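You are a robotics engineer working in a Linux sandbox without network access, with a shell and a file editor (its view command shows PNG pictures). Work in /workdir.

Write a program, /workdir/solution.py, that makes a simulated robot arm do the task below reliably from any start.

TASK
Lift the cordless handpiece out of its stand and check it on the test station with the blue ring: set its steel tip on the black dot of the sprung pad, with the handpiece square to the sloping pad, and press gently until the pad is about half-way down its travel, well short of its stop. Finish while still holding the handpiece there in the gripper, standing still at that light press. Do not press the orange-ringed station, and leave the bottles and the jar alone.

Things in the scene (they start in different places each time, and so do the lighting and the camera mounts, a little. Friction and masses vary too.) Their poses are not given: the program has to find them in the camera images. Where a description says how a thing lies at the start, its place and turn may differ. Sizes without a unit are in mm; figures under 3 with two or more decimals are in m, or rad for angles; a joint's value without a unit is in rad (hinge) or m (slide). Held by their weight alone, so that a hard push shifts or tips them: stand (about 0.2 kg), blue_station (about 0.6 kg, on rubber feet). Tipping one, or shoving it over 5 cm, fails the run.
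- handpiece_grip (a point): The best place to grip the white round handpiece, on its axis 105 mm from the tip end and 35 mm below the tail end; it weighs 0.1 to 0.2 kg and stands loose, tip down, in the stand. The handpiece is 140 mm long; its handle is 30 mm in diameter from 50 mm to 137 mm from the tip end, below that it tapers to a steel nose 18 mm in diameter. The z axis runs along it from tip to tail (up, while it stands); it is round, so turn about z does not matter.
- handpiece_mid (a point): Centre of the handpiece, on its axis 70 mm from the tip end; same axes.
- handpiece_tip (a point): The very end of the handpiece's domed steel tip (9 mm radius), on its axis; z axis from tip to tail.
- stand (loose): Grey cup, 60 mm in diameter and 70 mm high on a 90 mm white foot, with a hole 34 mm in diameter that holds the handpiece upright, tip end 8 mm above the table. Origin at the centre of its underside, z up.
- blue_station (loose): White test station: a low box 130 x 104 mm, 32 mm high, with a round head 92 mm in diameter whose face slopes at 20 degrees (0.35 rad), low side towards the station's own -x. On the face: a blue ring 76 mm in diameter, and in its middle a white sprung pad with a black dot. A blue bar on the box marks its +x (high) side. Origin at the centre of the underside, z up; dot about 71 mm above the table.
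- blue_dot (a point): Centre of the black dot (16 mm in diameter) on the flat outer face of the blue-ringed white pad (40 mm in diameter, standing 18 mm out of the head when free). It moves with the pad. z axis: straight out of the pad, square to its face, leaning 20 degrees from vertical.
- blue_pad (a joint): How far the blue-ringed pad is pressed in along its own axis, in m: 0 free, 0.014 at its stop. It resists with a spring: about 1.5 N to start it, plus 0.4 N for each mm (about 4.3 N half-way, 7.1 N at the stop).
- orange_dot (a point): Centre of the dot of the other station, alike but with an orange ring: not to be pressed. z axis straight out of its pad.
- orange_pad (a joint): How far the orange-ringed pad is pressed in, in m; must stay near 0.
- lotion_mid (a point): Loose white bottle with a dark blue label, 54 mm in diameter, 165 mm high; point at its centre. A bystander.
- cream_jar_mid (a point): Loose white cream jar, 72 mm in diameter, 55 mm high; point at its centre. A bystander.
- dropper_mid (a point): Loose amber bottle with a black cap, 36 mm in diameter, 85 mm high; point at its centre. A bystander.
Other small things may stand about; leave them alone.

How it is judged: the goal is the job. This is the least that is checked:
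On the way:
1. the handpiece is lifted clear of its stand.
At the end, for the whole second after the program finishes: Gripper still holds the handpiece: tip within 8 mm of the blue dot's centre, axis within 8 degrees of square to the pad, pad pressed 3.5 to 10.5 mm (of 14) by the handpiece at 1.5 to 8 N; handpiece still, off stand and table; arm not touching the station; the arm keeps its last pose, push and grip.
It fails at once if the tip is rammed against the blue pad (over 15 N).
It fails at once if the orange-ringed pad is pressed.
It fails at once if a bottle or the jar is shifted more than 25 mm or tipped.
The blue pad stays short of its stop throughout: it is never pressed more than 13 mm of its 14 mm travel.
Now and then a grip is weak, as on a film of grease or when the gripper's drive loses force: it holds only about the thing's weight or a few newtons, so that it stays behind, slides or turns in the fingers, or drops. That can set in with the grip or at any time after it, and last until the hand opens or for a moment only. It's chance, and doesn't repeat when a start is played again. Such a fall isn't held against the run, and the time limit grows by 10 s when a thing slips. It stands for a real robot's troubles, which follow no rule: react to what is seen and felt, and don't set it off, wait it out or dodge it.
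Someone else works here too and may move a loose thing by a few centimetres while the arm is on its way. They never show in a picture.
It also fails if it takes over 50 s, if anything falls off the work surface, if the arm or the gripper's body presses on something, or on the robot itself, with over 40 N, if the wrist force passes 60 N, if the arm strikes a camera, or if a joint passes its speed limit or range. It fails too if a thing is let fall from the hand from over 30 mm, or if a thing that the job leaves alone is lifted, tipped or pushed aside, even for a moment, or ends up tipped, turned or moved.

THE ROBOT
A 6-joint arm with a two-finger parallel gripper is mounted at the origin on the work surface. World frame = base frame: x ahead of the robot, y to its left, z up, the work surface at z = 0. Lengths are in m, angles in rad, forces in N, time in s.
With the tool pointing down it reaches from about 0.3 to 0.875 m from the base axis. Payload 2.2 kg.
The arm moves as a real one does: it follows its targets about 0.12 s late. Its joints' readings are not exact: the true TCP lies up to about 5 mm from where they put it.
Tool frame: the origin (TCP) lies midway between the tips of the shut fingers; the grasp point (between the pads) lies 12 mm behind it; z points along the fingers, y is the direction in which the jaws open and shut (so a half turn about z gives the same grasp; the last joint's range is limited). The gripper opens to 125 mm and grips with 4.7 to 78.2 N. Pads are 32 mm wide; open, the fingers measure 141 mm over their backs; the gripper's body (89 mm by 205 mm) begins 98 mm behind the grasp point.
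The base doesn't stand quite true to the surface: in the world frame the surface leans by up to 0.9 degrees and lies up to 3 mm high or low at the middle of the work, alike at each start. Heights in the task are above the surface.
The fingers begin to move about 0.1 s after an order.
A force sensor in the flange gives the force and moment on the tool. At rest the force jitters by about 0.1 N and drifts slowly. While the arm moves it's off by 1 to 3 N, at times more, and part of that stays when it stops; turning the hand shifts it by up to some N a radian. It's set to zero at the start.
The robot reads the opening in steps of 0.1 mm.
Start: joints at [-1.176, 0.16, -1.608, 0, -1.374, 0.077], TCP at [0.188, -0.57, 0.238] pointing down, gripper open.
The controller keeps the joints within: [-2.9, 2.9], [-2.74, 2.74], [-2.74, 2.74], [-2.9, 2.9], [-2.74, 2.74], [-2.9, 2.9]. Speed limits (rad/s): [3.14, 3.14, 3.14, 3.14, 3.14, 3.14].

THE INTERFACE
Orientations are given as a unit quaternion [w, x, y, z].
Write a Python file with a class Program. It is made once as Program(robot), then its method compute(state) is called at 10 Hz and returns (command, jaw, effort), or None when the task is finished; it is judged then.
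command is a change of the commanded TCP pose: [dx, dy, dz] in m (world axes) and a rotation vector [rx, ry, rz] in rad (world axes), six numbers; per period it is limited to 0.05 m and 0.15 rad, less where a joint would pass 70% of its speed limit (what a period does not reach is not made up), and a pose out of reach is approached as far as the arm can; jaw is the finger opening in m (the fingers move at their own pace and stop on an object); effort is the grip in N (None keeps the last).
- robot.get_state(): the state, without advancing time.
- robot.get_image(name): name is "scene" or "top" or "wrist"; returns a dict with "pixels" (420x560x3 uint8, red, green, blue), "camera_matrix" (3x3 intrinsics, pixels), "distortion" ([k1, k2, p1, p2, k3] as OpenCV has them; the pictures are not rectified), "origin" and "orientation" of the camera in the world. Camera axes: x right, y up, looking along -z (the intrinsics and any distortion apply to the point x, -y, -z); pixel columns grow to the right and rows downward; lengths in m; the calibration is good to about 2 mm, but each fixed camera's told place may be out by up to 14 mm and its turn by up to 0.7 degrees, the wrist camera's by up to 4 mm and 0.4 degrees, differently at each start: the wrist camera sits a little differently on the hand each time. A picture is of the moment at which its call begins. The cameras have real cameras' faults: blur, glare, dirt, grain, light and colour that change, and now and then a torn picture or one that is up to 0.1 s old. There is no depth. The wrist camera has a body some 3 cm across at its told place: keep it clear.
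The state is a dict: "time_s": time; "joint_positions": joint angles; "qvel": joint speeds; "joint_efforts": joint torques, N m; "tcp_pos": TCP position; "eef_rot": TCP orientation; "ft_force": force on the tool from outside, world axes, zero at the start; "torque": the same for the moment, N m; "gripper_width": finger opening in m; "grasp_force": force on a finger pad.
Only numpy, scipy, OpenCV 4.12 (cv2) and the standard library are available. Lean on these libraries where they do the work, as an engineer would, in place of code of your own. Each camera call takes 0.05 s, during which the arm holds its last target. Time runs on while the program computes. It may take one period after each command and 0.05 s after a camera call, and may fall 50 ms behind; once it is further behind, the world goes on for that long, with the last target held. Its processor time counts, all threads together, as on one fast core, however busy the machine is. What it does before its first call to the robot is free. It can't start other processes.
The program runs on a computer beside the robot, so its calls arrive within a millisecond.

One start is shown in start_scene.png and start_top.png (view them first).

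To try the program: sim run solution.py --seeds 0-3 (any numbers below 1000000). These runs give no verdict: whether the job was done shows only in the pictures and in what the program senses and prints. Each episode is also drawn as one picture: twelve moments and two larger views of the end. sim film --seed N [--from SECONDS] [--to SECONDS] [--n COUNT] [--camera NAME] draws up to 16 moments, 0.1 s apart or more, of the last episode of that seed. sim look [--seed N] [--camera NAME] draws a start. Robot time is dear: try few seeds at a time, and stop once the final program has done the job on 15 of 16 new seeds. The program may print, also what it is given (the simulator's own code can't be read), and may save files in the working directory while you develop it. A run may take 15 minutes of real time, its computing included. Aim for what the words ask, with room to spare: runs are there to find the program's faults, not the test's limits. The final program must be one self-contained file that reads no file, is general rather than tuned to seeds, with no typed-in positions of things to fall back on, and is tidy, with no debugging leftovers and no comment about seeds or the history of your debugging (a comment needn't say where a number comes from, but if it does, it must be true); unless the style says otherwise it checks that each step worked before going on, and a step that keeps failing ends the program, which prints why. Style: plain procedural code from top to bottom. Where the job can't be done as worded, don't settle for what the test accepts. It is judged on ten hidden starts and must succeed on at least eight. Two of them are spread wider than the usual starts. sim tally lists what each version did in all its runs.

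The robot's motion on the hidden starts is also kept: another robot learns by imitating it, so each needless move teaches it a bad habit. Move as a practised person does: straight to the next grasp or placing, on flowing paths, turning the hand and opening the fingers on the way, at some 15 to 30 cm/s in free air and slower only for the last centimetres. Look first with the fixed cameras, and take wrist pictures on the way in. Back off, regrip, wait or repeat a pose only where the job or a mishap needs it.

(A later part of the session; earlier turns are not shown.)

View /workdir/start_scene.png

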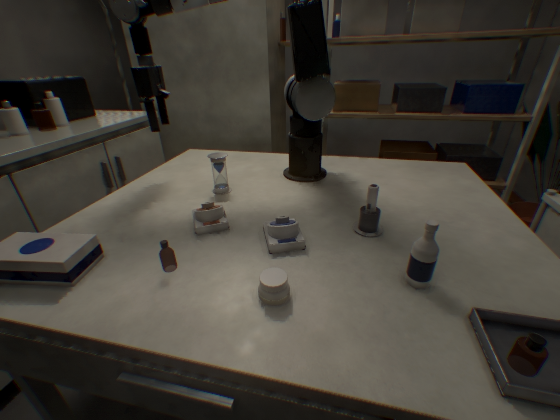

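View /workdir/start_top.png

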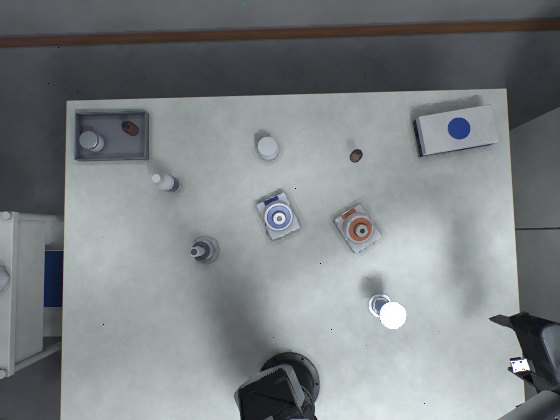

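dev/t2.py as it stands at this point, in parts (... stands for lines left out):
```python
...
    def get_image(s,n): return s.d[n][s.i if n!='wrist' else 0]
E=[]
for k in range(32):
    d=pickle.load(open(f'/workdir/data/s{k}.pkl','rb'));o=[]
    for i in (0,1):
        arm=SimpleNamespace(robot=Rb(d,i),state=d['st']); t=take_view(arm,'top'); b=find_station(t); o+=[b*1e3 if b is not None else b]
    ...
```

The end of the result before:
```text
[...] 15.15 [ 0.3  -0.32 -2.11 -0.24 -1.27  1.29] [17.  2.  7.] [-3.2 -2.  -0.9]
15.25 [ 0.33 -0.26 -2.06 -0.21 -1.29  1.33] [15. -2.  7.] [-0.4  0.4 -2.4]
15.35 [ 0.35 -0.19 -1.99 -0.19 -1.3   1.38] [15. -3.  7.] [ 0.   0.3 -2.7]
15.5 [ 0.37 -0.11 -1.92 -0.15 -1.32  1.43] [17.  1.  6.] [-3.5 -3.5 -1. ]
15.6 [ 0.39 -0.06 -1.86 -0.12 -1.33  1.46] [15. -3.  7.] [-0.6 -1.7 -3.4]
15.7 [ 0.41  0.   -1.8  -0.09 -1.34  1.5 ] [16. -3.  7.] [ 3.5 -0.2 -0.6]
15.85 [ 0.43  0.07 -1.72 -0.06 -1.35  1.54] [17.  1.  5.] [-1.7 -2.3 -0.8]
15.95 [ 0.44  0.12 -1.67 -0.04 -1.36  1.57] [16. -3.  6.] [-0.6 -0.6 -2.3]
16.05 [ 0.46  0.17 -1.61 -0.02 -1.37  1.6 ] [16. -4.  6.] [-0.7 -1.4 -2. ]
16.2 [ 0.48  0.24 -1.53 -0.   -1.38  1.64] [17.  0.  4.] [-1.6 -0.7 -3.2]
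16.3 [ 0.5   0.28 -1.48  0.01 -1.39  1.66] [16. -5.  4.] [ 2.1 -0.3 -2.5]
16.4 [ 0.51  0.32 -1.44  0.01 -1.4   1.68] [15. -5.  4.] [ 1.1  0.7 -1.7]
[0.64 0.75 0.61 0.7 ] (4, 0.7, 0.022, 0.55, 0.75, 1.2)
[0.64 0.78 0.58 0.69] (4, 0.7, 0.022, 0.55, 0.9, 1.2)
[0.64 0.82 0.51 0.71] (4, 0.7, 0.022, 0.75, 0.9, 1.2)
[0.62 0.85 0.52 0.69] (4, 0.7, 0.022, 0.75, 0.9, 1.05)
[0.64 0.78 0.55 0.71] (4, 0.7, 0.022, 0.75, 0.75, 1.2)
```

```bash
cd /workdir; cp solution.py dev/v3.py; cat > solution.py <<'E'
"""Lift the handpiece out of its stand and hold it, lightly pressed, on the blue test pad.

The fixed cameras give rough places by matching painted models of the things. The wrist camera
refines them on the way in by fitting their edges. The press is measured from the point of
contact, which the pad's spring law gives. Steps that move are generators that yield one command
a period; `job`, at the end, runs them in order.
"""
from types import SimpleNamespace

import cv2
import numpy as np
from scipy.interpolate import BSpline
from scipy.optimize import least_squares
from scipy.spatial.transform import Rotation

PERIOD = 0.1
START_TCP = np.array([0.188, -0.57, 0.238])
CRUISE, GENTLE, CREEP = 0.30, 0.05, 0.014           # m/s
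ACCELERATION, BRAKING, CORNERING = 0.8, 0.55, 1.0   # m/s^2
TURN_RATE = 1.0                                     # rad/s
HAND_LENGTH = 0.393                                 # from the wrist's centre to the TCP
JAW_OPEN, JAW_NARROW = 0.075, 0.05
GRIP, HARD_GRIP = 30.0, 75.0

LENGTH = 0.140                                      # of the handpiece
SEAT = 0.008                                        # its tip's height while it is in the stand
GRIP_TCP = 0.093                                    # from its tip to the TCP in the usual grasp
TAIL_DISC = 0.0093                                  # radius of the grey disc on its tail
CUP_TOP = 0.070
DOT_HEIGHT, SLOPE = 0.071, 0.35
PRELOAD, SPRING, HALF_TRAVEL = 1.5, 400.0, 0.007
HALF_FORCE = PRELOAD + SPRING * HALF_TRAVEL

UP, ZERO = np.array([0.0, 0.0, 1.0]), np.zeros(3)
ALL_TURNS, SMALL_TURNS = np.arange(-np.pi, np.pi, np.pi / 16), np.array([0, -0.2, 0.2])


class Failure(Exception):
    """A step that cannot be made to work; it ends the program."""


# ---------------------------------------------------------------- geometry

def from_vector(vector):
    return Rotation.from_rotvec(vector).as_matrix()


def to_vector(matrix):
    return Rotation.from_matrix(matrix).as_rotvec()


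def from_quaternion(quaternion):
    return Rotation.from_quat(quaternion, scalar_first=True).as_matrix()


def turn(axis, angle):
    return from_vector(np.eye(3)["xyz".index(axis)] * angle)


def pointing_down(yaw):
    return turn("z", yaw) * [1, -1, -1]


def heading(vector):
    return np.arctan2(vector[1], vector[0])


def wrap(angle, period=2 * np.pi):
    return (angle + period / 2) % period - period / 2


def limited(vectors, most):
    return vectors * min(1.0, most / (np.linalg.norm(vectors, axis=-1).max() + 1e-12))


def arc_lengths(points):
    return np.r_[0, np.cumsum(np.linalg.norm(np.diff(points, axis=0), axis=1))]


def disc(radius, z):
    angle = np.linspace(0, 2 * np.pi, 32, endpoint=False)
    return np.c_[radius * np.cos(angle), radius * np.sin(angle), np.full(32, z)]


def lathe(*profile):
    """Points on a round solid, from its (radius, z) profile."""
    return np.vstack([disc(radius, z) for radius, z in profile])


def cylinder(radius, bottom, top):
    return lathe((radius, bottom), (radius, top))


def on_face(points):
    """From the frame of the sloping pad to the station's, whose origin is taken under the dot."""
    return points @ turn("y", -SLOPE).T + DOT_HEIGHT * UP


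def lay_down(points):
    """From the handpiece's frame to one under its middle as it lies with its tip towards +x."""
    return (points - LENGTH / 2 * UP) @ turn("y", -np.pi / 2).T + 0.015 * UP


def on_table(pose, points):
    """Points of a thing that rests at pose (x, y, z, yaw)."""
    return points @ turn("z", pose[3]).T + pose[:3]


def place_lying(pose, points):
    return on_table(pose, lay_down(points))


def place_stand(pose, points):
    """Points of the stand at pose[:3], with the handpiece's tail leaning aside by pose[3:]."""
    lean = np.maximum(points[..., 2:] - CUP_TOP, 0) / (SEAT + LENGTH - CUP_TOP)
    return points + pose[:3] + lean * np.append(pose[3:], 0)


def place_held(pose, points):
    """Points of the handpiece in the tool frame: tail at pose[:3], swung by pose[3] about y."""
    return (points - LENGTH * UP) @ turn("y", np.pi + pose[3]).T + pose[:3]


def pad_pose(station):
    """The free dot's centre and the pad's outward normal."""
    normal = turn("z", station.pose[3]) @ turn("y", -SLOPE) @ UP
    return station.pose[:3] + DOT_HEIGHT * UP, normal


NOSE = lathe((0.003, 0.0005), (0.0064, 0.0026), (0.0083, 0.0056), (0.009, 0.009), (0.009, 0.029))
HANDLE = lathe((0.011, 0.029), (0.015, 0.050), (0.015, 0.137), (0.012, LENGTH))
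BAND = cylinder(0.015, 0.053, 0.057)
RING = on_face(disc(0.038, -0.0175))
BAR = np.array([[0.058, -0.025, 0.0325], [0.072, -0.025, 0.0325],
                [0.072, 0.025, 0.0325], [0.058, 0.025, 0.0325]])
BOX = np.array([[x, y, z] for x in (-0.056, 0.074) for y in (-0.052, 0.052) for z in (0, 0.032)])

# A shape is a list of (convex solid, shade against the table), painted in order.
CUP_SHAPE = [(disc(0.047, 0), 0.9), (disc(0.045, 0.007), 1.1),
             (cylinder(0.03, 0.007, CUP_TOP), 0.63), (disc(0.03, CUP_TOP), 0.53),
             (disc(0.017, CUP_TOP), 0.28)]
STAND_SHAPE = CUP_SHAPE + [(cylinder(0.015, CUP_TOP, 0.145), 0.8), (disc(0.015, 0.146), 1.27),
                           (disc(0.01, SEAT + LENGTH), 0.58)]
LYING_SHAPE = [(lay_down(lathe((0.015, 0), (0.022, 0.04), (0.022, 0.143))) * [1, 1, 0], 0.7),
               (lay_down(NOSE), 0.6), (lay_down(HANDLE), 0.9),
               (lay_down(cylinder(0.01, 0.031, 0.137)) + 0.005 * UP, 1.2),
               (lay_down(BAND[BAND[:, 0] > 0]), 0.6)]
LOTION_SHAPE = [(cylinder(0.027, 0, 0.02), 0.9), (cylinder(0.027, 0.02, 0.08), 0.35),
                (lathe((0.027, 0.08), (0.027, 0.105), (0.012, 0.13)), 0.9),
                (cylinder(0.013, 0.13, 0.165), 1.0)]
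# These two are painted in blueness rather than in grey.
RING_SHAPE = [(on_face(disc(0.046, -0.018)), 1.0), (RING, 2.0),
              (on_face(cylinder(0.02, -0.018, 0)), 1.0)]
STATION_SHAPE = [(BAR, 2.0)] + RING_SHAPE


# ---------------------------------------------------------------- pictures

def take_view(arm, camera):
    """A picture with its camera, whose `axes` are right, down and ahead."""
    image = arm.robot.get_image(camera)
    return SimpleNamespace(
        pixels=image["pixels"], blockers=[],
        grey=cv2.cvtColor(image["pixels"].astype(np.float32), cv2.COLOR_RGB2GRAY),
        matrix=np.asarray(image["camera_matrix"], float),
        distortion=np.asarray(image["distortion"], float),
        origin=np.asarray(image["origin"]),
        axes=from_quaternion(image["orientation"]) * [1, -1, -1])


def project(view, points):
    local = (np.reshape(points, (-1, 3)) - view.origin) @ view.axes
    flat = local[:, :2] / np.maximum(local[:, 2:], 0.01)
    square = np.minimum((flat ** 2).sum(1, keepdims=True), 2.0)
    flat = flat * (1 + view.distortion[0] * square + view.distortion[1] * square ** 2)
    return flat * np.diag(view.matrix)[:2] + view.matrix[:2, 2]


def back_project(view, pixel, height):
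    flat = cv2.undistortPoints(np.array([[pixel]], float), view.matrix, view.distortion)
    ray = view.axes @ np.append(flat, 1)
    return view.origin + ray * (height - view.origin[2]) / ray[2]


def outline(view, solid):
    return cv2.convexHull(project(view, solid).astype(np.float32))


def in_sight(view, points, solids=()):
    """Which points lie in the picture, clear of the hand and of the given solids."""
    pixels = project(view, points)
    clear = ((pixels > 6) & (pixels < np.array(view.grey.shape[::-1]) - 6)).all(1)
    for hull in view.blockers + [outline(view, solid) for solid in solids]:
        clear &= [cv2.pointPolygonTest(hull, tuple(pixel), True) < -2.5 for pixel in pixels]
    return clear


def seen_from_hand(arm, view):
    """The same wrist picture with its camera placed in the tool frame."""
    return SimpleNamespace(**{**vars(view), "origin": arm.eye_origin, "axes": arm.eye_axes})


def wrist_view(arm):
    """A wrist picture from the camera's true place, with the parts that the gripper hides."""
    view = take_view(arm, "wrist")
    view.origin = view.origin + view.axes @ arm.eye_axes.T @ arm.eye_error
    gap = arm.state["gripper_width"] / 2
    finger = np.array([[x, gap + y, z] for x in (-0.017, 0.017)
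                       for y, z in ((0, 0), (0.009, 0), (0, -0.11), (0.025, -0.11))])
    body = np.array([[x, y, -0.11] for x in (0.014, -0.03) for y in (-0.1, 0.1)])
    hand = seen_from_hand(arm, view)
    view.blockers = [outline(hand, solid) for solid in (finger, finger * [1, -1, 1], body)]
    return view


def band_pass(image, blur):
    return cv2.GaussianBlur(image, (0, 0), 0.6) - cv2.GaussianBlur(image, (0, 0), blur)


def contrast(view, blur=4.0):
    """Local contrast, which exposure and soft shadows leave alone; returns (image, blur)."""
    return band_pass(np.log(view.grey + 10), blur), blur


def blueness(view, blur=10.0):
    """Local blueness, compressed so that paint paled by glare counts; returns (image, blur)."""
    red, _, blue = cv2.split(cv2.GaussianBlur(view.pixels.astype(np.float32), (0, 0), 0.7))
    tint = np.log((blue + 10) / (red + 10))
    return band_pass(np.arcsinh((tint - np.median(tint[::4, ::4])) / 0.04), blur), blur


def paint(view, shape, place):
    """The shape's log shades as the camera would see them, and the patch's corner pixel."""
    solids = [project(view, solid + place) for solid, _ in shape]
    corner = np.floor(np.vstack(solids).min(0)).astype(int) - 3
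    size = np.ceil(np.vstack(solids).max(0)).astype(int) + 4 - corner
    patch = np.zeros(size[::-1] * 4, np.float32)
    for pixels, (_, shade) in zip(solids, shape):
        hull = cv2.convexHull(np.rint(((pixels - corner) * 4 + 1.5) * 16).astype(np.int32))
        cv2.fillConvexPoly(patch, hull, np.log(shade), cv2.LINE_8, 4)
    patch = cv2.resize(patch, tuple(size), interpolation=cv2.INTER_AREA)
    return cv2.GaussianBlur(patch, (0, 0), 0.5), corner


def best_of(hits):
    return max(hits, key=lambda hit: hit[0])


def match(view, feature, shape, place, reach):
    """Slide a shape over the table within `reach` of `place`; returns (score, best place)."""
    image, blur = feature
    middle = place + np.mean([solid.mean(0) for solid, _ in shape], 0)
    centre = project(view, middle)[0]
    if (centre < 0).any() or (centre > image.shape[::-1]).any():
        return 0.0, place
    slack = np.abs(project(view, middle + disc(reach, 0)) - centre).max(0).astype(int) + 1
    patch, corner = paint(view, shape, place)
    size = np.array(patch.shape[::-1])
    window = cv2.getRectSubPix(image, tuple(size + 2 * slack), tuple(corner + (size - 1) / 2))
    scores = cv2.matchTemplate(window, band_pass(patch, blur), cv2.TM_CCOEFF_NORMED)
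    _, score, _, best = cv2.minMaxLoc(scores)
    return score, place + back_project(view, centre + best - slack, middle[2]) - middle


def match_turned(view, feature, shape, pose, reach, turns):
    """As `match`, also trying the given changes of yaw; returns (score, best pose)."""
    hits = []
    for yaw in pose[3] + turns:
        turned = [(solid @ turn("z", yaw).T, shade) for solid, shade in shape]
        score, place = match(view, feature, turned, pose[:3], reach)
        hits.append((score, np.append(place, wrap(yaw))))
    return best_of(hits)


def search_table(view, feature, shape, cell, count):
    """The best few distinct places for a shape within the arm's reach."""
    cells = [np.array([x, y, 0.0]) for x in np.arange(0.25, 0.9, cell)
             for y in np.arange(-0.55, 0.6, cell) if 0.28 < np.hypot(x, y) < 0.88]
    hits = [match(view, feature, shape, place, 0.55 * cell) for place in cells]
    places = []
    for _, place in sorted(hits, key=lambda hit: -hit[0]):
        if len(places) < count and all(np.linalg.norm(place - other) > 0.05 for other in places):
            places.append(place)
    return places


def edges_of(corners, sign, count):
    """Samples (point, nearby next point, sign) round a loop that runs anticlockwise as seen.

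    The sign is 1 where it is brighter outside the loop, -1 inside, 0 where either may be.
    """
    loop = np.vstack([corners, corners[:1]])
    along = arc_lengths(loop)
    at = (np.arange(count) + 0.5) / count * along[-1]
    points = [np.interp(at + shift, along, axis) for shift in (0, 1e-4) for axis in loop.T]
    return np.column_stack(points + [np.full(count, sign)])


def edge_pixels(view, edges, placing):
    """Where the edge samples fall in the picture, and their outward normals there."""
    pixels = project(view, placing(edges[:, :3]))
    tangent = project(view, placing(edges[:, 3:6])) - pixels
    return pixels, tangent[:, ::-1] * [-1, 1] / (np.linalg.norm(tangent, axis=1)[:, None] + 1e-12)


def find_edges(view, pixels, normals, signs, reach):
    """The steepest step within `reach` pixels across each sample, and whether there is one."""
    offsets = np.arange(-reach - 1, reach + 1.1, 0.5)
    probes = (pixels[:, None] + normals[:, None] * offsets[:, None]).astype(np.float32)
    along = (normals[:, None, ::-1] * [1, -1]).astype(np.float32)
    profile = np.mean([cv2.remap(view.grey, probes + side * along, None, cv2.INTER_LINEAR,
                                 borderMode=cv2.BORDER_REPLICATE) for side in (-1, 0, 1)], 0)
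    slope = (profile[:, 4:] - profile[:, :-4]) / (profile.mean(1, keepdims=True) + 15)
    slope = np.where(signs == 0, np.abs(slope), slope * signs)
    peak = slope.argmax(1)
    inner = np.clip(peak, 1, slope.shape[1] - 2)
    before, at, after = (slope[np.arange(len(slope)), inner + side] for side in (-1, 0, 1))
    summit = inner + (before - after) / np.minimum(2 * (before + after - 2 * at), -1e-9)
    return pixels + normals * (summit / 2 - reach)[:, None], (peak == inner) & (at > 0.05)


def fit_edges(view, edges, place, start, spread, reaches):
    """Adjust the pose in `place(pose, points)` until the edges lie on the picture's.

    Returns the pose and, for each edge sample, whether the picture bears it out.
    """
    def misfit(pose):
        across = ((project(view, place(pose, edges[:, :3])) - seen) * normals).sum(1)
        return np.where(found, across, 0)

    def cost(pose):
        return np.r_[np.arcsinh(misfit(pose) / 0.4) / 2, (pose - start) / spread]

    pose = start
    for reach in reaches:
        pixels, normals = edge_pixels(view, edges, lambda points: place(pose, points))
        seen, found = find_edges(view, pixels, normals, edges[:, 6:], reach)
        pose = least_squares(cost, pose, x_scale=spread, method="lm", max_nfev=60, xtol=1e-5).x
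    return pose, found & (np.abs(misfit(pose)) < 1.0)


# ---------------------------------------------------------------- finding things

def calibrate_eye(arm):
    """Find the wrist camera's place on the hand from where it sees the open pads."""
    tool, gap = from_quaternion(arm.state["eef_rot"]), arm.state["gripper_width"] / 2
    pad = np.array([[-0.016, gap, -0.04], [-0.016, gap, -0.002], [0.016, gap, -0.002]])
    edges = edges_of(np.vstack([pad, pad[::-1] * [1, -1, 1]]), -1, 200)
    edges = edges[(np.abs(edges[:, 1]) > gap - 1e-6) & (edges[:, 0] < 0.009)]
    for _ in range(6):
        view = take_view(arm, "wrist")
        arm.eye_origin = (view.origin - arm.state["tcp_pos"]) @ tool
        arm.eye_axes = tool.T @ view.axes
        error, borne = fit_edges(seen_from_hand(arm, view), edges, lambda by, points: points - by,
                                 ZERO, np.full(3, 0.003), (11, 4, 2))
        if borne.mean() > 0.6:
            arm.eye_origin, arm.eye_error = arm.eye_origin + error, error
            return
    raise Failure("the wrist camera does not show the fingers")


def find_upright(top, scene, shape):
    """Place of a round, upright thing that both fixed cameras show, or None."""
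    above, aside = contrast(top), contrast(scene)
    hits = []
    for place in search_table(top, above, shape, 0.08, 8):
        score, place = match(top, above, shape, place, 0.01)
        hits.append((score + match(scene, aside, shape, place, 0.06)[0], place))
    score, place = best_of(hits)
    return place if score > 0.85 else None


def fit_station(view, pose, solids=()):
    """Refine a station's pose on its ring, dot and bar; None if they are not there."""
    ring, dot, bar = (edges[in_sight(view, on_table(pose, edges[:, :3]), solids)] for edges in (
        edges_of(RING, 1, 60), edges_of(on_face(disc(0.008, 0)), 1, 16), edges_of(BAR, 1, 32)))
    if len(ring) < 24:
        return None
    if len(bar):
        head = on_table(pose, on_face(cylinder(0.046, -0.04, -0.018)))
        bar = bar[in_sight(view, on_table(pose, bar[:, :3]), [head])]
    pose, borne = fit_edges(view, np.vstack([ring, dot, bar]), on_table, pose,
                            np.array([0.01, 0.01, 0.003, 0.08]), (4, 2))
    return pose if borne.mean() > 0.65 else None


def find_station(top, tint=1):
    """Pose of the blue station (or, with tint -1, the orange one) in the top picture, or None."""
    image, blur = blueness(top)
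    colour = tint * image, blur
    score, pose = best_of(
        match_turned(top, colour, STATION_SHAPE, np.append(place, 0), 0.03, ALL_TURNS)
        for place in search_table(top, colour, RING_SHAPE, 0.15, 3))
    if score < 0.5:
        return None
    fitted = fit_station(top, pose)
    return pose if fitted is None else fitted


def find_lying(top, first_top, known):
    """Pose of the lying handpiece, from what is new in the top picture outside `known` solids."""
    now, blur = contrast(top)
    new = now - contrast(first_top)[0]
    for solid in known:
        cv2.fillConvexPoly(new, outline(top, solid).astype(np.int32), 0)
    within = np.zeros_like(new)
    workspace = disc(0.88, 0).clip([0.15, -0.55, 0], 0.88)
    cv2.fillConvexPoly(within, outline(top, workspace).astype(np.int32), 1)
    energy = cv2.GaussianBlur(new ** 2, (0, 0), 8) * within
    hits = []
    for _ in range(8):
        pixel = cv2.minMaxLoc(energy)[3]
        cv2.circle(energy, pixel, 22, 0, -1)
        pose = np.append(back_project(top, pixel, 0.0), 0)
        for reach, turns in ((0.06, ALL_TURNS), (0.01, SMALL_TURNS / 3)):
            score, pose = match_turned(top, (new, blur), LYING_SHAPE, pose, reach, turns)
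        hits.append((score, pose))
    score, pose = best_of(hits)
    return pose if score > 0.5 else None


def tracked(pose):
    """A thing's pose, and when the wrist camera last confirmed it."""
    return SimpleNamespace(pose=pose, seen_at=None)


def fresh(arm, thing, age):
    return thing.seen_at is not None and arm.state["time_s"] - thing.seen_at < age


def update(arm, thing, pose):
    """Average small changes of a tracked pose; take a large one as a move."""
    if pose is None:
        return
    if thing.seen_at is None or np.linalg.norm(pose[:3] - thing.pose[:3]) > 0.006:
        thing.pose = pose
    else:
        thing.pose = thing.pose + 0.6 * (pose - thing.pose)
    thing.seen_at = arm.state["time_s"]


def track_station(arm, view, station, solids):
    if in_sight(view, on_table(station.pose, RING), solids).mean() < 0.4:
        return
    pose = fit_station(view, station.pose, solids) if station.seen_at else None
    if pose is None:
        turns = SMALL_TURNS if arm.speed > 0 else ALL_TURNS
        score, pose = match_turned(view, blueness(view), STATION_SHAPE, station.pose, 0.07, turns)
        pose = fit_station(view, pose, solids) if score > 0.35 else None
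    update(arm, station, pose)


def fit_stand(view, pose, in_hand):
    """Refine the stand's pose on its rim and the standing handpiece's tail; None if not there.

    While the handpiece is `in_hand` (a list of its solids), the hole stands in for the tail.
    """
    rim = edges_of(disc(0.0294, CUP_TOP), 1, 48)
    solids = in_hand or [place_stand(pose, cylinder(0.015, CUP_TOP, SEAT + LENGTH))]
    rim = rim[in_sight(view, place_stand(pose, rim[:, :3]), solids)]
    inner = edges_of(disc(0.017, CUP_TOP) if in_hand else disc(TAIL_DISC, SEAT + LENGTH), 1, 32)
    inner = inner[in_sight(view, place_stand(pose, inner[:, :3]), in_hand)]
    if len(rim) < 16 or len(inner) < (8 if in_hand else 20):
        return None
    pose, borne = fit_edges(view, np.vstack([rim, inner]), place_stand, pose,
                            np.array([0.01, 0.01, 0.002, 0.002, 0.002]), (5, 3, 2))
    on_rim, on_inner = borne[:len(rim)].mean(), borne[len(rim):].mean()
    return pose if on_rim > 0.5 and (in_hand or on_inner > 0.6) else None


def track_stand(arm, view, stand, in_hand=()):
    if in_sight(view, place_stand(stand.pose, disc(0.03, CUP_TOP)), in_hand).mean() < 0.4:
        return
    pose = fit_stand(view, stand.pose, in_hand) if stand.seen_at else None
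    if pose is None:
        feature, place = contrast(view, 8.0), stand.pose[:3]
        for reach in (0.07, 0.015):
            score, place = match(view, feature, CUP_SHAPE if in_hand else STAND_SHAPE, place, reach)
        pose = fit_stand(view, np.r_[place, 0, 0], in_hand) if score > 0.35 else None
    update(arm, stand, pose)


def handpiece_edges(view, placing):
    """The handpiece's outline and the grey marks that face the camera, in its own frame."""
    body, tip = np.vstack([NOSE, HANDLE]), placing(ZERO)
    hull = cv2.convexHull(project(view, placing(body)).astype(np.float32), returnPoints=False)
    rim = edges_of(body[hull[:, 0]], 0, 400)
    along = arc_lengths(project(view, placing(rim[:, :3])))
    rim = rim[np.searchsorted(along, np.linspace(0, along[-1], 80, endpoint=False))]
    edges = [rim[in_sight(view, placing(rim[:, :3]))]]
    eye = (placing(np.eye(3)) - tip) @ (view.origin - tip)
    if eye[2] - LENGTH > np.hypot(*eye[:2]):
        edges.append(edges_of(disc(TAIL_DISC, LENGTH), 1, 40))
    else:
        for radius, z, sign in ((0.015, 0.057, -1), (0.015, 0.053, 1), (0.011, 0.029, -1)):
            ring = edges_of(disc(radius, z), sign, 36)
            edges.append(ring[ring[:, :2] @ eye[:2] > 0.5 * radius * np.hypot(*eye[:2])])
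    return np.vstack(edges)


def track_lying(arm, view, lying):
    if in_sight(view, place_lying(lying.pose, HANDLE)).mean() < 0.4:
        return
    pose = lying.pose
    if not fresh(arm, lying, 0.6):
        feature = contrast(view, 8.0)
        for reach, turns in ((0.05, SMALL_TURNS), (0.01, SMALL_TURNS / 3)):
            score, pose = match_turned(view, feature, LYING_SHAPE, pose, reach, turns)
        if score < 0.3:
            return
    edges = handpiece_edges(view, lambda points: place_lying(pose, points))
    pose, borne = fit_edges(view, edges, place_lying, pose,
                            np.array([0.01, 0.01, 0.0006, 0.1]), (5, 3, 2))
    update(arm, lying, pose if len(edges) > 70 and borne.mean() > 0.55 else None)


def track_held(arm, view, held, refine):
    """Notice when the handpiece slides or swings between the pads, and follow it.

    Every slide and swing near the pose it had is scored by the edges that it would explain.
    """
    hand = seen_from_hand(arm, view)
    edges = handpiece_edges(hand, lambda points: place_held(held.pose, points))
    pivot, axis = -0.018 * UP, turn("y", np.pi + held.pose[3]) @ UP
    tails = held.pose[:3] - pivot - np.arange(-0.024, 0.0361, 0.0015)[:, None] * axis
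    rows = [np.c_[tails @ turn("y", swing).T + pivot, np.full(len(tails), held.pose[3] + swing)]
            for swing in np.arange(-0.21, 0.211, 0.015)]
    poses = np.vstack(rows)

    def placing(points):
        return np.vstack([place_held(np.append(ZERO, row[0, 3]), points) + row[:, None, :3]
                          for row in rows])

    pixels, normals = (part.reshape(len(poses), -1, 2).astype(np.float32)
                       for part in edge_pixels(hand, edges, placing))
    image = cv2.GaussianBlur(np.log(view.grey + 15), (0, 0), 0.9)
    outer, inner = (cv2.remap(image, pixels + side * normals, None, cv2.INTER_LINEAR)
                    for side in (1, -1))
    slope, marks = np.tanh((outer - inner) / 0.12), edges[:, 6] != 0
    on_marks = (slope * edges[:, 6])[:, marks].mean(1)
    support = on_marks + np.abs(slope[:, ~marks]).mean(1)
    best = support.argmax()
    if on_marks[best] < 0.35:
        return
    unmoved = (np.abs(poses - held.pose) < [0.0012, 1, 0.002, 0.02]).all(1)
    if support[best] > support[unmoved].max() + 0.25:
        held.pose, held.slips, held.sure = poses[best], held.slips + 1, False
    elif refine and not held.sure:
        held.pose = held.pose + 0.3 * (poses[best] - held.pose)


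def held_tip(held):
    return place_held(held.pose, ZERO)


def held_solids(arm, view, held):
    """The held handpiece in the world, as it was at the moment of a wrist picture."""
    from_eye = (place_held(held.pose, np.vstack([HANDLE, NOSE])) - arm.eye_origin) @ arm.eye_axes
    return [from_eye @ view.axes.T + view.origin]


# ---------------------------------------------------------------- moving

def step(arm, position, rotation):
    """One control period towards a TCP pose."""
    command = np.r_[position - arm.position, to_vector(rotation @ arm.rotation.T)]
    arm.position, arm.rotation = position, rotation
    arm.state = yield command, arm.jaw, arm.effort


def hold(arm, periods):
    for _ in range(periods):
        yield from step(arm, arm.position, arm.rotation)


def settle(arm):
    """Come to rest, and take up the arm's real pose in case it could not follow its targets."""
    yield from hold(arm, 3)
    if np.linalg.norm(arm.state["tcp_pos"] - arm.position) > 0.003:
        arm.position, arm.rotation = arm.state["tcp_pos"], from_quaternion(arm.state["eef_rot"])


def split_turn(rotation, place):
    """A hand orientation as a yaw, counted so as to keep the last joint in range, and a lean."""
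    yaw = heading(place) + wrap(heading(rotation[:, 1]) + np.pi / 2 - heading(place))
    return yaw, turn("z", -yaw) @ rotation


def clear_of_base(point):
    return np.append(point[:2] * max(1.0, 0.37 / np.hypot(*point[:2])), point[2])


def rounded_path(corners):
    """A smooth curve inside the corners, with its arc lengths and the speeds its bends allow."""
    knots = np.r_[0, 0, np.linspace(0, 1, len(corners) - 1), 1, 1]
    spline, at = BSpline(knots, corners, 2), np.linspace(0, 1, 200)
    points, first, second = spline(at), spline(at, 1), spline(at, 2)
    radius = (np.linalg.norm(first, axis=1) ** 3
              / (np.linalg.norm(np.cross(first, second), axis=1) + 1e-15))
    return points, arc_lengths(points), np.clip(np.sqrt(CORNERING * radius), 0.08, CRUISE)


def glide(arm, route, watch=None, straight=(0.0, 0.0), end_speed=0.02, gentle=0.0):
    """Move along a rounded route that may change on the way; returns whether its end was reached.

    `route()` gives the corners, the final orientation, the point of the tool that follows the
    path, and how far short of the end to stay for now. The hand turns between the `straight`
    first and last stretches, and goes slowly over the last `gentle` one. `watch(distance left)`
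    is called each period and stops the move by returning False.
    """
    corners, final, point, _ = route()
    origin = arm.position + arm.rotation @ point
    first_yaw, first_lean = split_turn(arm.rotation, arm.position)
    corners, progress, speed, waited = np.array(corners), 0.0, 0.0, 0
    while waited < 12:
        new_corners, new_final, new_point, keep_off = route()
        change = np.array(new_corners) - corners
        corners = corners + limited(0.6 * change, 0.012)
        point = point + limited(0.6 * (new_point - point), 0.008)
        final = from_vector(limited(0.6 * to_vector(new_final @ final.T), 0.05)) @ final

        points, along, allowed = rounded_path(np.vstack([origin, corners]))
        done, length = np.interp(progress, np.arange(len(along)), along), along[-1]
        yaw, lean = split_turn(final, corners[-1])
        whole_turn = np.append(to_vector(lean @ first_lean.T), yaw - first_yaw)
        turning = max(length - sum(straight), 0.3 * length)
        turn_from = min(straight[0], length - turning)
        turn_speed = TURN_RATE * turning / (1.5 * np.linalg.norm(whole_turn) + 1e-6)
        in_turn = (along >= turn_from) & (along < turn_from + turning)
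        allowed[in_turn] = np.minimum(allowed[in_turn], turn_speed)
        allowed[along > length - gentle] = np.minimum(allowed[along > length - gentle], GENTLE)

        stop, ahead = max(length - keep_off, done), along >= done
        loss = BRAKING * PERIOD
        speed = min(speed + ACCELERATION * PERIOD,
                    np.sqrt(allowed[ahead] ** 2 + 2 * BRAKING * (along[ahead] - done)).min(),
                    np.sqrt(loss ** 2 + 2 * BRAKING * (stop - done)) - loss + end_speed)
        if np.abs(change).max() > 0.008 and length - done < 0.1:
            speed = min(speed, 0.08)
        done = min(done + speed * PERIOD, stop)
        waited = waited + 1 if done >= stop else 0
        arm.waited, progress = waited, np.interp(done, along, np.arange(len(along)))

        share = np.clip((done - turn_from) / turning, 0, 1)
        turned = whole_turn * share ** 2 * (3 - 2 * share)
        rotation = turn("z", first_yaw + turned[3]) @ from_vector(turned[:3]) @ first_lean
        position = np.array([np.interp(done, along, axis) for axis in points.T])
        yield from step(arm, position - rotation @ point, rotation)
        if done >= length and np.abs(change).max() < 0.0015:
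            return True
        if watch and not watch(length - done):
            return False
    return False


def move_over(arm, place, yaw, watch=None):
    """Rise clear of everything on the table, and come to rest over a place with the hand upright."""
    top = np.append(arm.position[:2], max(arm.position[2] + 0.02, 0.23))
    goal = np.append(place[:2], 0.23)
    route = ([(arm.position + top) / 2, top, clear_of_base((top + goal) / 2), goal],
             pointing_down(yaw), ZERO, 0.0)
    yield from glide(arm, lambda: route, watch, (0.6 * (top[2] - arm.position[2]), 0.0))
    yield from settle(arm)


def picture_due(arm, interval):
    """Paces the wrist pictures, since the arm's target stands still during each."""
    if arm.state["time_s"] - arm.pictured_at < interval - 0.01:
        return False
    arm.pictured_at = arm.state["time_s"]
    return True


def holding(arm):
    return 0.024 < arm.state["gripper_width"] < 0.034


def close_fingers(arm):
    """Returns whether they closed on something as thick as the handle."""
    arm.jaw = 0.0
    for _ in range(10):
        yield from hold(arm, 1)
        if arm.state["grasp_force"] > GRIP / 2 or arm.state["gripper_width"] < 0.02:
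            break
    return holding(arm)


def in_tool_frame(arm, points):
    return (points - arm.state["tcp_pos"]) @ from_quaternion(arm.state["eef_rot"])


def tip_position(arm, held):
    return arm.position + arm.rotation @ held_tip(held)


# ---------------------------------------------------------------- the steps of the job

def look_around(arm):
    """Find the stand, the blue station and the tall bottle with the fixed cameras."""
    for _ in range(6):
        top, scene = take_view(arm, "top"), take_view(arm, "scene")
        stand, station = find_upright(top, scene, STAND_SHAPE), find_station(top)
        if stand is not None and station is not None:
            return SimpleNamespace(stand=tracked(np.r_[stand, 0, 0]), station=tracked(station),
                                   lotion=find_upright(top, scene, LOTION_SHAPE), first_top=top)
    raise Failure("the cameras do not show the " + ("stand" if stand is None else "blue station"))


def hand_yaw(arm, station, place):
    """Jaws along the slope, so that a pad bears the tilted handpiece, as far as the wrist allows."""
    now = split_turn(arm.rotation, arm.position)[0]
    yaw = now + wrap(station.pose[3] + np.pi / 2 - now, np.pi)
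    for spot in (station.pose, place):
        yaw = np.clip(yaw, heading(spot) - 2.2, heading(spot) + 2.2)
    return yaw


def sideways_yaw(station):
    """With the handpiece held from the side, the hand leans across the arm, towards mid-table."""
    return heading(station.pose) - np.copysign(np.pi / 2, station.pose[1])


def grasp_in_stand(arm, table, untouched):
    """Reach for the standing handpiece and close on it; returns how it is held, or None."""
    stand, start = table.stand, arm.position
    rotation = pointing_down(hand_yaw(arm, table.station, stand.pose))
    over_it = np.linalg.norm(start[:2] - stand.pose[:2]) < 0.02

    def route():
        grasp = place_stand(stand.pose, (SEAT + GRIP_TCP + 0.02) * UP) - 0.02 * UP
        above = grasp + 0.15 * UP
        if over_it:
            corners = [np.append(grasp[:2], (start[2] + grasp[2]) / 2), grasp]
        else:
            way = clear_of_base(above - limited((above - start) * [0.5, 0.5, 0], 0.2))
            corners = [way, above, grasp + 0.02 * UP, grasp]
        return corners, rotation, ZERO, 0.0 if fresh(arm, stand, 1.0) else 0.08

    def watch(left):
        if left < 0.2 and picture_due(arm, 0.25):
            track_stand(arm, wrist_view(arm), stand)
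        if left < 0.01:
            arm.jaw = JAW_NARROW
        return True

    if not (yield from glide(arm, route, watch, (0.0, 0.1))) or not (yield from close_fingers(arm)):
        return None
    tail, mouth = in_tool_frame(arm, place_stand(stand.pose, np.outer([SEAT + LENGTH, CUP_TOP], UP)))
    swing = 0.0 if untouched else np.arctan2(mouth[0] - tail[0], mouth[2] - tail[2])
    held = SimpleNamespace(pose=np.array([tail[0], 0, tail[2], swing]), slips=0, sure=untouched,
                           sideways=False)
    track_held(arm, wrist_view(arm), held, refine=False)
    return None if held.slips and untouched else held


def finger_room(lying, along, stand, stations):
    """Least gap from the fingers to the stand and the stations, gripping `along` from the tip."""
    spots = on_table(lying.pose, np.array([[LENGTH / 2 - along + x, y, 0]
                                           for x in (-0.03, -0.007, 0.016) for y in (-0.034, 0.034)]))
    gaps = [np.linalg.norm((spots - stand.pose[:3])[:, :2], axis=1) - 0.045]
    for pose in stations:
        local = (spots - pose[:3]) @ turn("z", pose[3])
        gaps.append(np.maximum(BOX.min(0) - local, local - BOX.max(0))[:, :2].max(1))
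    return np.min(gaps)


def grasp_lying(arm, table, lying):
    """Take the handpiece from the table, the hand leaning back over its tail; None if it fails."""
    def wrist_reach(tilt):
        wrist = on_table(lying.pose, np.array([-0.025 - HAND_LENGTH * np.sin(tilt), 0, 0]))
        return np.hypot(*wrist[:2])

    tilt = next((tilt for tilt in (0.45, 0.3) if 0.27 < wrist_reach(tilt) < 0.86), None)
    if tilt is None or np.hypot(*lying.pose[:2]) < 0.22:
        raise Failure("the handpiece has rolled out of reach")
    stations = [pose for pose in (table.station.pose, find_station(table.first_top, tint=-1))
                if pose is not None]
    start, forces, along, arm.jaw = arm.position, [], 0.095, JAW_NARROW

    def room(along):
        return min(finger_room(lying, along, table.stand, stations), 0.015)

    def route():
        grasp = place_lying(lying.pose, along * UP) - 0.003 * UP
        yaw = heading(grasp) + np.clip(wrap(lying.pose[3] - heading(grasp)), -2.7, 2.7)
        rotation = pointing_down(yaw) @ turn("y", tilt)
        above = np.append((grasp - 0.06 * rotation[:, 2])[:2], start[2])
        corners = [clear_of_base((start + above) / 2), above, grasp - 0.07 * rotation[:, 2], grasp]
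        return corners, rotation, ZERO, 0.0 if fresh(arm, lying, 2.0) and room(along) > 0 else 0.12

    def watch(left):
        nonlocal along
        if 0.02 < left < 0.2 and picture_due(arm, 0.25):
            track_lying(arm, wrist_view(arm), lying)
        if left > 0.1:
            along = max((0.095, 0.085, 0.105, 0.075, 0.115), key=room)
        forces.append(arm.state["ft_force"][2])
        return left > 0.1 or forces[-1] - np.median(forces) < 6.0

    if not (yield from glide(arm, route, watch, (0.0, 0.12), 0.005, gentle=0.04)):
        if lying.seen_at and room(along) <= 0:
            raise Failure("the handpiece lies where the fingers cannot get round it")
        yield from step(arm, arm.position + 0.004 * UP, arm.rotation)
        if arm.position[2] > lying.pose[2] + 0.02:
            return None
    if not (yield from close_fingers(arm)):
        return None
    arm.effort = HARD_GRIP
    tail = in_tool_frame(arm, place_lying(lying.pose, LENGTH * UP))
    return SimpleNamespace(pose=np.array([tail[0], 0, tail[2], np.pi / 2 - tilt]), slips=0,
                           sure=False, sideways=True)


def watch_pad(arm, station, held, refine=False):
    """One wrist picture of the handpiece and the station; squeezes harder after a slip."""
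    view = wrist_view(arm)
    track_held(arm, view, held, refine)
    track_station(arm, view, station, held_solids(arm, view, held))
    if held.slips and arm.effort < HARD_GRIP:
        print("The handpiece slipped in the fingers; squeezing harder.")
        arm.effort = HARD_GRIP


def carry_height(table):
    """How far to lift the tip: over the low things, or over the tall bottle if that is in the way."""
    if table.lotion is not None:
        way = np.linspace(table.stand.pose[:2], table.station.pose[:2], 50)
        if np.linalg.norm(way - table.lotion[:2], axis=1).min() < 0.075:
            return 0.21
    return 0.125


def carry_to_pad(arm, station, held, lift, height):
    """Rise through the `lift` corners, then come down from `height` to just short of the pad."""
    yaw = sideways_yaw(station) if held.sideways else hand_yaw(arm, station, station.pose)
    rise = np.linalg.norm(lift[-1] - tip_position(arm, held))

    def route():
        dot, normal = pad_pose(station)
        gap = 0.009 if held.sure else 0.015
        corners = lift + [dot + distance * normal for distance in (height, gap + 0.012, gap)]
        tilt = from_vector(SLOPE * np.cross(UP, normal) / np.sin(SLOPE))
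        rotation = tilt @ pointing_down(yaw) @ turn("y", -held.pose[3])
        return corners, rotation, held_tip(held), 0.0 if fresh(arm, station, 1.0) else 0.04

    def watch(left):
        before = station.pose[:3]
        if picture_due(arm, 0.25 if left < 0.15 else 0.35):
            watch_pad(arm, station, held, refine=left > 0.03)
        moved_late = left < 0.015 and np.linalg.norm(station.pose[:3] - before) > 0.006
        return holding(arm) and not moved_late

    return (yield from glide(arm, route, watch, (0.6 * rise, 0.025), CREEP))


def contact_depth(depths, forces, doubt):
    """Fit the pad's spring law to the push so far; returns where it met the pad, and zero force."""
    contacts = np.arange(-0.02, 0.03, 0.0002)
    pressed = np.array(depths) - contacts[:, None]
    model = np.clip(pressed / 0.0006, 0, 1) * PRELOAD + np.maximum(pressed, 0) * SPRING
    zero = (forces - model).mean(1)
    misfit = (((forces - model - zero[:, None]) / 0.4) ** 2).sum(1)
    best = np.argmin(misfit + (contacts / doubt) ** 2)
    return contacts[best], zero[best]


def on_dot(arm, station, held):
    """Whether the handpiece is held, square to the pad and in line with the dot."""
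    dot, normal = pad_pose(station)
    to_dot, out = in_tool_frame(arm, dot), in_tool_frame(arm, arm.state["tcp_pos"] + normal)
    axis = turn("y", np.pi + held.pose[3]) @ UP
    return (holding(arm) and np.linalg.norm(np.cross(held_tip(held) - to_dot, out)) < 0.004
            and axis @ out > np.cos(0.08))


def press(arm, station, held):
    """Press the pad half-way; returns "done", "astray" (off the dot) or "weak" (the grip gives)."""
    dot, normal = pad_pose(station)
    touch = dot - arm.rotation @ held_tip(held)
    depths, forces, slips, left = [], [], held.slips, HALF_TRAVEL
    while left > CREEP * PERIOD:
        depths.append((touch - arm.state["tcp_pos"]) @ normal)
        forces.append(arm.state["ft_force"] @ normal)
        contact, zero = contact_depth(depths, forces, 0.003 if held.sure else 0.006)
        if np.mean(forces[-2:]) - zero > HALF_FORCE + 1.0:
            break
        if picture_due(arm, 0.35):
            watch_pad(arm, station, held)
        if depths[-1] < contact + 0.001:
            slips = held.slips
        if not on_dot(arm, station, held) or depths[-1] > 0.02:
            return "astray"
        # At rest under this load the arm stays some 0.7 mm short of its target.
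        left = contact + HALF_TRAVEL + 0.0007 - (touch - arm.position) @ normal
        yield from step(arm, arm.position - normal * np.clip(left, 0, CREEP * PERIOD), arm.rotation)

    for _ in range(3):
        yield from hold(arm, 2)
        watch_pad(arm, station, held)
        readings = []
        for _ in range(3):
            yield from hold(arm, 1)
            readings.append(arm.state["ft_force"] @ normal - zero)
        if not on_dot(arm, station, held) or not fresh(arm, station, 1.5):
            return "astray"
        force = np.mean(readings)
        depth = (force - PRELOAD) / SPRING
        # The hand's travel is the better measure, unless the handpiece has slid since contact.
        if held.slips == slips and force > PRELOAD + 1.0:
            depth = 0.4 * depth + 0.6 * ((touch - arm.state["tcp_pos"]) @ normal - contact)
        if abs(depth - HALF_TRAVEL) < 0.0012 and np.ptp(readings) < 1.2:
            print(f"Holding the pad pressed about {depth * 1000:.1f} mm at {force:.1f} N.")
            return "done"
        if depth < HALF_TRAVEL:
            arm.effort = HARD_GRIP
        push = np.clip(HALF_TRAVEL - depth, -0.003, 0.003)
        for _ in range(3):
            yield from step(arm, arm.position - normal * push / 3, arm.rotation)
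    return "weak"


def check_on_pad(arm, table, held):
    """Carry the handpiece to the pad and press; returns "done", "weak" or "lost"."""
    station = table.station
    station.seen_at = None

    def watch(_):
        if picture_due(arm, 0.35):
            watch_pad(arm, station, held, refine=True)
        return holding(arm)

    if held.sideways:
        yaw = sideways_yaw(station)
        yield from move_over(arm, station.pose[:3] - pointing_down(yaw) @ held_tip(held), yaw, watch)
        lift, height = [tip_position(arm, held) - 0.01 * UP], 0.075
    else:
        tip, rise = tip_position(arm, held), carry_height(table)
        lift, height = [tip + 0.035 * UP, tip + rise * UP], rise - 0.05

    for _ in range(4):
        arrived = holding(arm) and (yield from carry_to_pad(arm, station, held, lift, height))
        outcome = (yield from press(arm, station, held)) if arrived else "astray"
        if not holding(arm):
            return "lost"
        if outcome != "astray":
            return outcome
        print("The handpiece is not in line with the dot; lining up again.")
        if held.sideways or not fresh(arm, station, 1.0):
            yield from settle(arm)
        (dot, normal), tip = pad_pose(station), tip_position(arm, held)
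        lift, height = [tip + max(0.03 - (tip - dot) @ normal, 0.02) * normal], 0.035
    raise Failure("the handpiece could not be lined up with the blue dot")


def put_back(arm, table, held):
    """Lower the handpiece into its stand again, so that it can be gripped anew."""
    stand, tip, normal = table.stand, tip_position(arm, held), pad_pose(table.station)[1]
    yaw, rise = hand_yaw(arm, table.station, stand.pose), carry_height(table)
    stand.seen_at, forces = None, []

    def route():
        lowest = max(SEAT + 0.002, CUP_TOP + 0.012 - held_tip(held)[2])
        corners = [tip + 0.02 * normal, tip + (rise - 0.05) * normal]
        corners += [stand.pose[:3] + z * UP for z in (rise + 0.015, 0.06, lowest)]
        rotation = pointing_down(yaw) @ turn("y", -held.pose[3])
        return corners, rotation, held_tip(held), 0.0 if fresh(arm, stand, 3.0) else 0.1

    def watch(left):
        if left > 0.05 and picture_due(arm, 0.25):
            view = wrist_view(arm)
            track_held(arm, view, held, refine=left > 0.1)
            track_stand(arm, view, stand, held_solids(arm, view, held))
        forces.append(arm.state["ft_force"][2])
        return holding(arm) and (left > 0.09 or forces[-1] - np.median(forces) < 6.0)

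    yield from glide(arm, route, watch, (0.02, 0.09), gentle=0.07)
    if holding(arm) and tip_position(arm, held)[2] > SEAT + 0.025:
        raise Failure("the handpiece would not go back into its stand")


def look_again(arm, table):
    """After a mishap: the lying handpiece, or None if it is in the stand, whose pose is renewed."""
    stand = table.stand
    stand.seen_at = None
    for _ in range(2):
        track_stand(arm, wrist_view(arm), stand)
        if stand.seen_at:
            return None
    yield from move_over(arm, START_TCP, heading(START_TCP))
    known = [stand.pose[:3] + cylinder(0.04, 0, SEAT + LENGTH), on_table(table.station.pose, BOX)]
    for _ in range(3):
        top = take_view(arm, "top")
        pose = find_lying(top, table.first_top, known)
        if pose is not None:
            return tracked(pose)
    place = find_upright(top, take_view(arm, "scene"), STAND_SHAPE)
    if place is None:
        raise Failure("the handpiece is nowhere to be seen")
    stand.pose = np.r_[place, 0, 0]
    return None


def job(robot):
    state = robot.get_state()
    rotation = pointing_down(heading(from_quaternion(state["eef_rot"])[:, 0]))
    arm = SimpleNamespace(robot=robot, state=state, position=START_TCP, rotation=rotation,
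                          jaw=JAW_OPEN, effort=GRIP, pictured_at=0.0, waited=0)
    calibrate_eye(arm)
    table = look_around(arm)
    lying = None
    for attempt in range(4):
        if attempt:
            arm.jaw, arm.effort = JAW_OPEN if lying is None else JAW_NARROW, GRIP
            yield from settle(arm)
            lying = yield from look_again(arm, table)
        if lying is None:
            held = yield from grasp_in_stand(arm, table, untouched=attempt == 0)
        else:
            held = yield from grasp_lying(arm, table, lying)
        if held is None:
            print("The grasp missed.")
            continue

        outcome = yield from check_on_pad(arm, table, held)
        if outcome == "done":
            return
        if outcome == "lost":
            print("The handpiece is out of the fingers.")
        elif held.sideways:
            raise Failure("the grip from the side is too weak for the press")
        else:
            print("The grip gives under the press; gripping anew in the stand.")
            yield from put_back(arm, table, held)
    raise Failure("four grasps in a row missed or did not hold")


class Program:
    def __init__(self, robot):
        self.job, self.started = job(robot), False

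    def compute(self, state):
        try:
            order = self.job.send(state if self.started else None)
        except StopIteration:
            return None
        except Failure as failure:
            print("Giving up:", failure)
            return None
        self.started = True
        return order
E
sed -i 's/turns = SMALL_TURNS if arm.speed > 0 else ALL_TURNS/turns = ALL_TURNS if arm.waited > 4 else SMALL_TURNS/; s/tilt = from_vector(SLOPE \* np.cross(UP, normal) \/ np.sin(SLOPE))/tilt = from_vector(np.cross(UP, normal) * SLOPE \/ np.sin(SLOPE))/' solution.py
cat > dev/t2.py <<'E'
from rp import *
np.set_printoptions(precision=0)
class Rb:
    def __init__(s,d,i): s.d=d;s.i=i
    def get_image(s,n): return s.d[n][s.i if n!='wrist' else 0]
for k in range(32):
    d=pickle.load(open(f'/workdir/data/s{k}.pkl','rb'));o=[]
    for i in (0,1):
        arm=SimpleNamespace(robot=Rb(d,i),state=d['st']); t=time.process_time(); T=look_around(arm); t=time.process_time()-t
        o+=[T.stand.pose[:2]*1e3,T.station.pose[[0,1,3]]*1e3,None if T.lotion is None else T.lotion[:2]*1e3]
    calibrate_eye(arm); org=find_station(T.first_top,-1)
    print(k,*o,None if org is None else org*1e3,carry_height(T),round(t,2))
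E
python3 dev/t2.py
```

```text
0 [ 548. -239.] [665. 129. 221.] [701. 388.] [ 548. -239.] [665. 129. 221.] [701. 388.] [ 487.  244.    2. -747.] 0.125 0.32
1 [525. 115.] [ 554. -144.  -82.] [624. 400.] [525. 115.] [ 554. -144.  -81.] [624. 400.] [ 523.  259.    1. -336.] 0.125 0.31
2 [551. 192.] [ 644.   46. -446.] [691. 347.] [547. 191.] [ 644.   46. -442.] [691. 347.] [ 509. -160.    1. -404.] 0.125 0.31
3 [515. -63.] [ 592. -208. -356.] [670. 392.] [515. -63.] [ 592. -208. -355.] [670. 392.] [528. 127.   1. 136.] 0.125 0.3
4 [570. 154.] [ 494.  -80. -341.] [707. 317.] [570. 154.] [ 494.  -80. -341.] [707. 317.] [ 621. -286.    0. -134.] 0.125 0.3
5 [ 401. -230.] [ 550.  312. -467.] [647. 398.] [ 401. -230.] [ 550.  312. -467.] [647. 398.] [ 425.  -87.   -1. -316.] 0.125 0.3
6 [ 557. -134.] [ 619.  175. -167.] [711. 329.] [ 557. -134.] [ 619.  175. -161.] [711. 329.] [462.  44.   1. 704.] 0.125 0.3
7 [ 494. -258.] [509.  19. 329.] [694. 344.] [ 494. -258.] [509.  19. 329.] [694. 344.] [ 618.  163.    0. -569.] 0.125 0.3
8 [503. 297.] [ 594. -321. -141.] [668. 349.] [503. 297.] [ 594. -321. -139.] [668. 349.] [463.  94.   2. 162.] 0.125 0.31
9 [ 379. -305.] [508. -50. 401.] [679. 352.] [ 379. -305.] [508. -50. 399.] [676. 352.] [ 496.  152.    0. -607.] 0.125 0.3
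10 [ 434. -275.] [591. -60. 335.] [670. 366.] [ 434. -275.] [591. -60. 334.] [670. 366.] [551. 237.   0. 172.] 0.125 0.3
11 [452. 135.] [ 457. -323. -377.] [612. 356.] [452. 135.] [ 457. -326. -393.] [612. 356.] [ 429.  -86.   -1. -503.] 0.125 0.32
12 [ 637. -303.] [ 464.  -83. -386.] [733. 401.] [ 637. -303.] [ 464.  -83. -386.] [733. 401.] [596. 309.   1. 141.] 0.125 0.31
13 [ 602. -292.] [ 442.  -64. -506.] [679. 433.] [ 602. -292.] [ 442.  -64. -505.] [679. 433.] [620. 238.   1. 448.] 0.125 0.3
14 [506.  75.] [ 443. -286.  218.] [709. 387.] [506.  75.] [ 443. -286.  219.] [709. 387.] [ 638.  285.    1. -630.] 0.125 0.3
15 [474. 189.] [ 550. -222. -151.] [624. 406.] [474. 189.] [ 550. -222. -150.] [624. 406.] [422. -54.   0. 223.] 0.125 0.3
16 [ 369. -189.] [ 558. -107.  357.] [621. 317.] [ 372. -186.] [ 557. -107.  355.] [621. 317.] [413. 161.  -0. 199.] 0.125 0.3
17 [595. 251.] [ 485. -206.  117.] [686. 319.] [595. 251.] [ 485. -206.  117.] [686. 319.] [ 512.   18.    0. -183.] 0.125 0.3
18 [483. 269.] [ 434. -312.   71.] [656. 356.] [483. 269.] [ 434. -312.   71.] [656. 356.] [ 495. -101.   -0. -225.] 0.125 0.3
19 [561.  16.] [ 593. -181.   47.] [647. 364.] [561.  16.] [ 593. -181.   47.] [647. 364.] [ 608.  246.   -0. -421.] 0.125 0.3
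20 [548. 259.] [ 468. -179.  475.] [608. 392.] [548. 259.] [ 468. -179.  476.] [608. 392.] [477.  58.   1. 272.] 0.125 0.3
21 [ 608. -228.] [ 622.  262. -380.] [611. 416.] [ 608. -228.] [ 622.  262. -380.] [611. 416.] [471.  75.   2.  69.] 0.125 0.29
22 [ 557. -168.] [543.  83. 332.] [644. 377.] [ 557. -168.] [543.  83. 333.] [644. 377.] [ 417.  -46.    2. -583.] 0.125 0.3
23 [490. 138.] [ 621.   69. -288.] [695. 347.] [490. 138.] [ 621.   69. -288.] [695. 347.] [ 605. -244.    0.  -13.] 0.125 0.3
24 [552. 157.] [ 472.   50. -408.] [638. 397.] [552. 157.] [ 472.   50. -408.] [638. 397.] [ 458. -104.    0. -254.] 0.125 0.31
25 [ 360. -333.] [405. -98. 285.] [640. 321.] [ 360. -333.] [405. -98. 284.] [640. 321.] [483.  81.  -1. 577.] 0.125 0.31
26 [641.  58.] [ 541. -238. -341.] [650. 369.] [641.  58.] [ 541. -238. -341.] [650. 369.] [414. 105.   1. -70.] 0.125 0.32
27 [648. 138.] [ 576.  -35. -305.] [660. 410.] [648. 138.] [ 576.  -35. -305.] [660. 410.] [ 544. -245.    1. -142.] 0.125 0.31
28 [465. 105.] [ 632. -150.  460.] [694. 424.] [465. 105.] [ 632. -150.  460.] [694. 424.] [487. 337.   1. 808.] 0.125 0.31
29 [487. 330.] [ 584.   61. -125.] [660. 374.] [487. 330.] [ 584.   61. -125.] [660. 374.] [ 449. -345.    0.  166.] 0.125 0.31
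30 [ 452. -312.] [ 576.  243. -387.] [698. 352.] [ 452. -312.] [ 576.  243. -386.] [698. 352.] [662. -62.   0. 288.] 0.125 0.32
31 [ 634. -176.] [ 585.    2. -322.] [685. 328.] [ 634. -176.] [ 585.    2. -325.] [685. 328.] [562. 178.   1. 125.] 0.125 0.32
```

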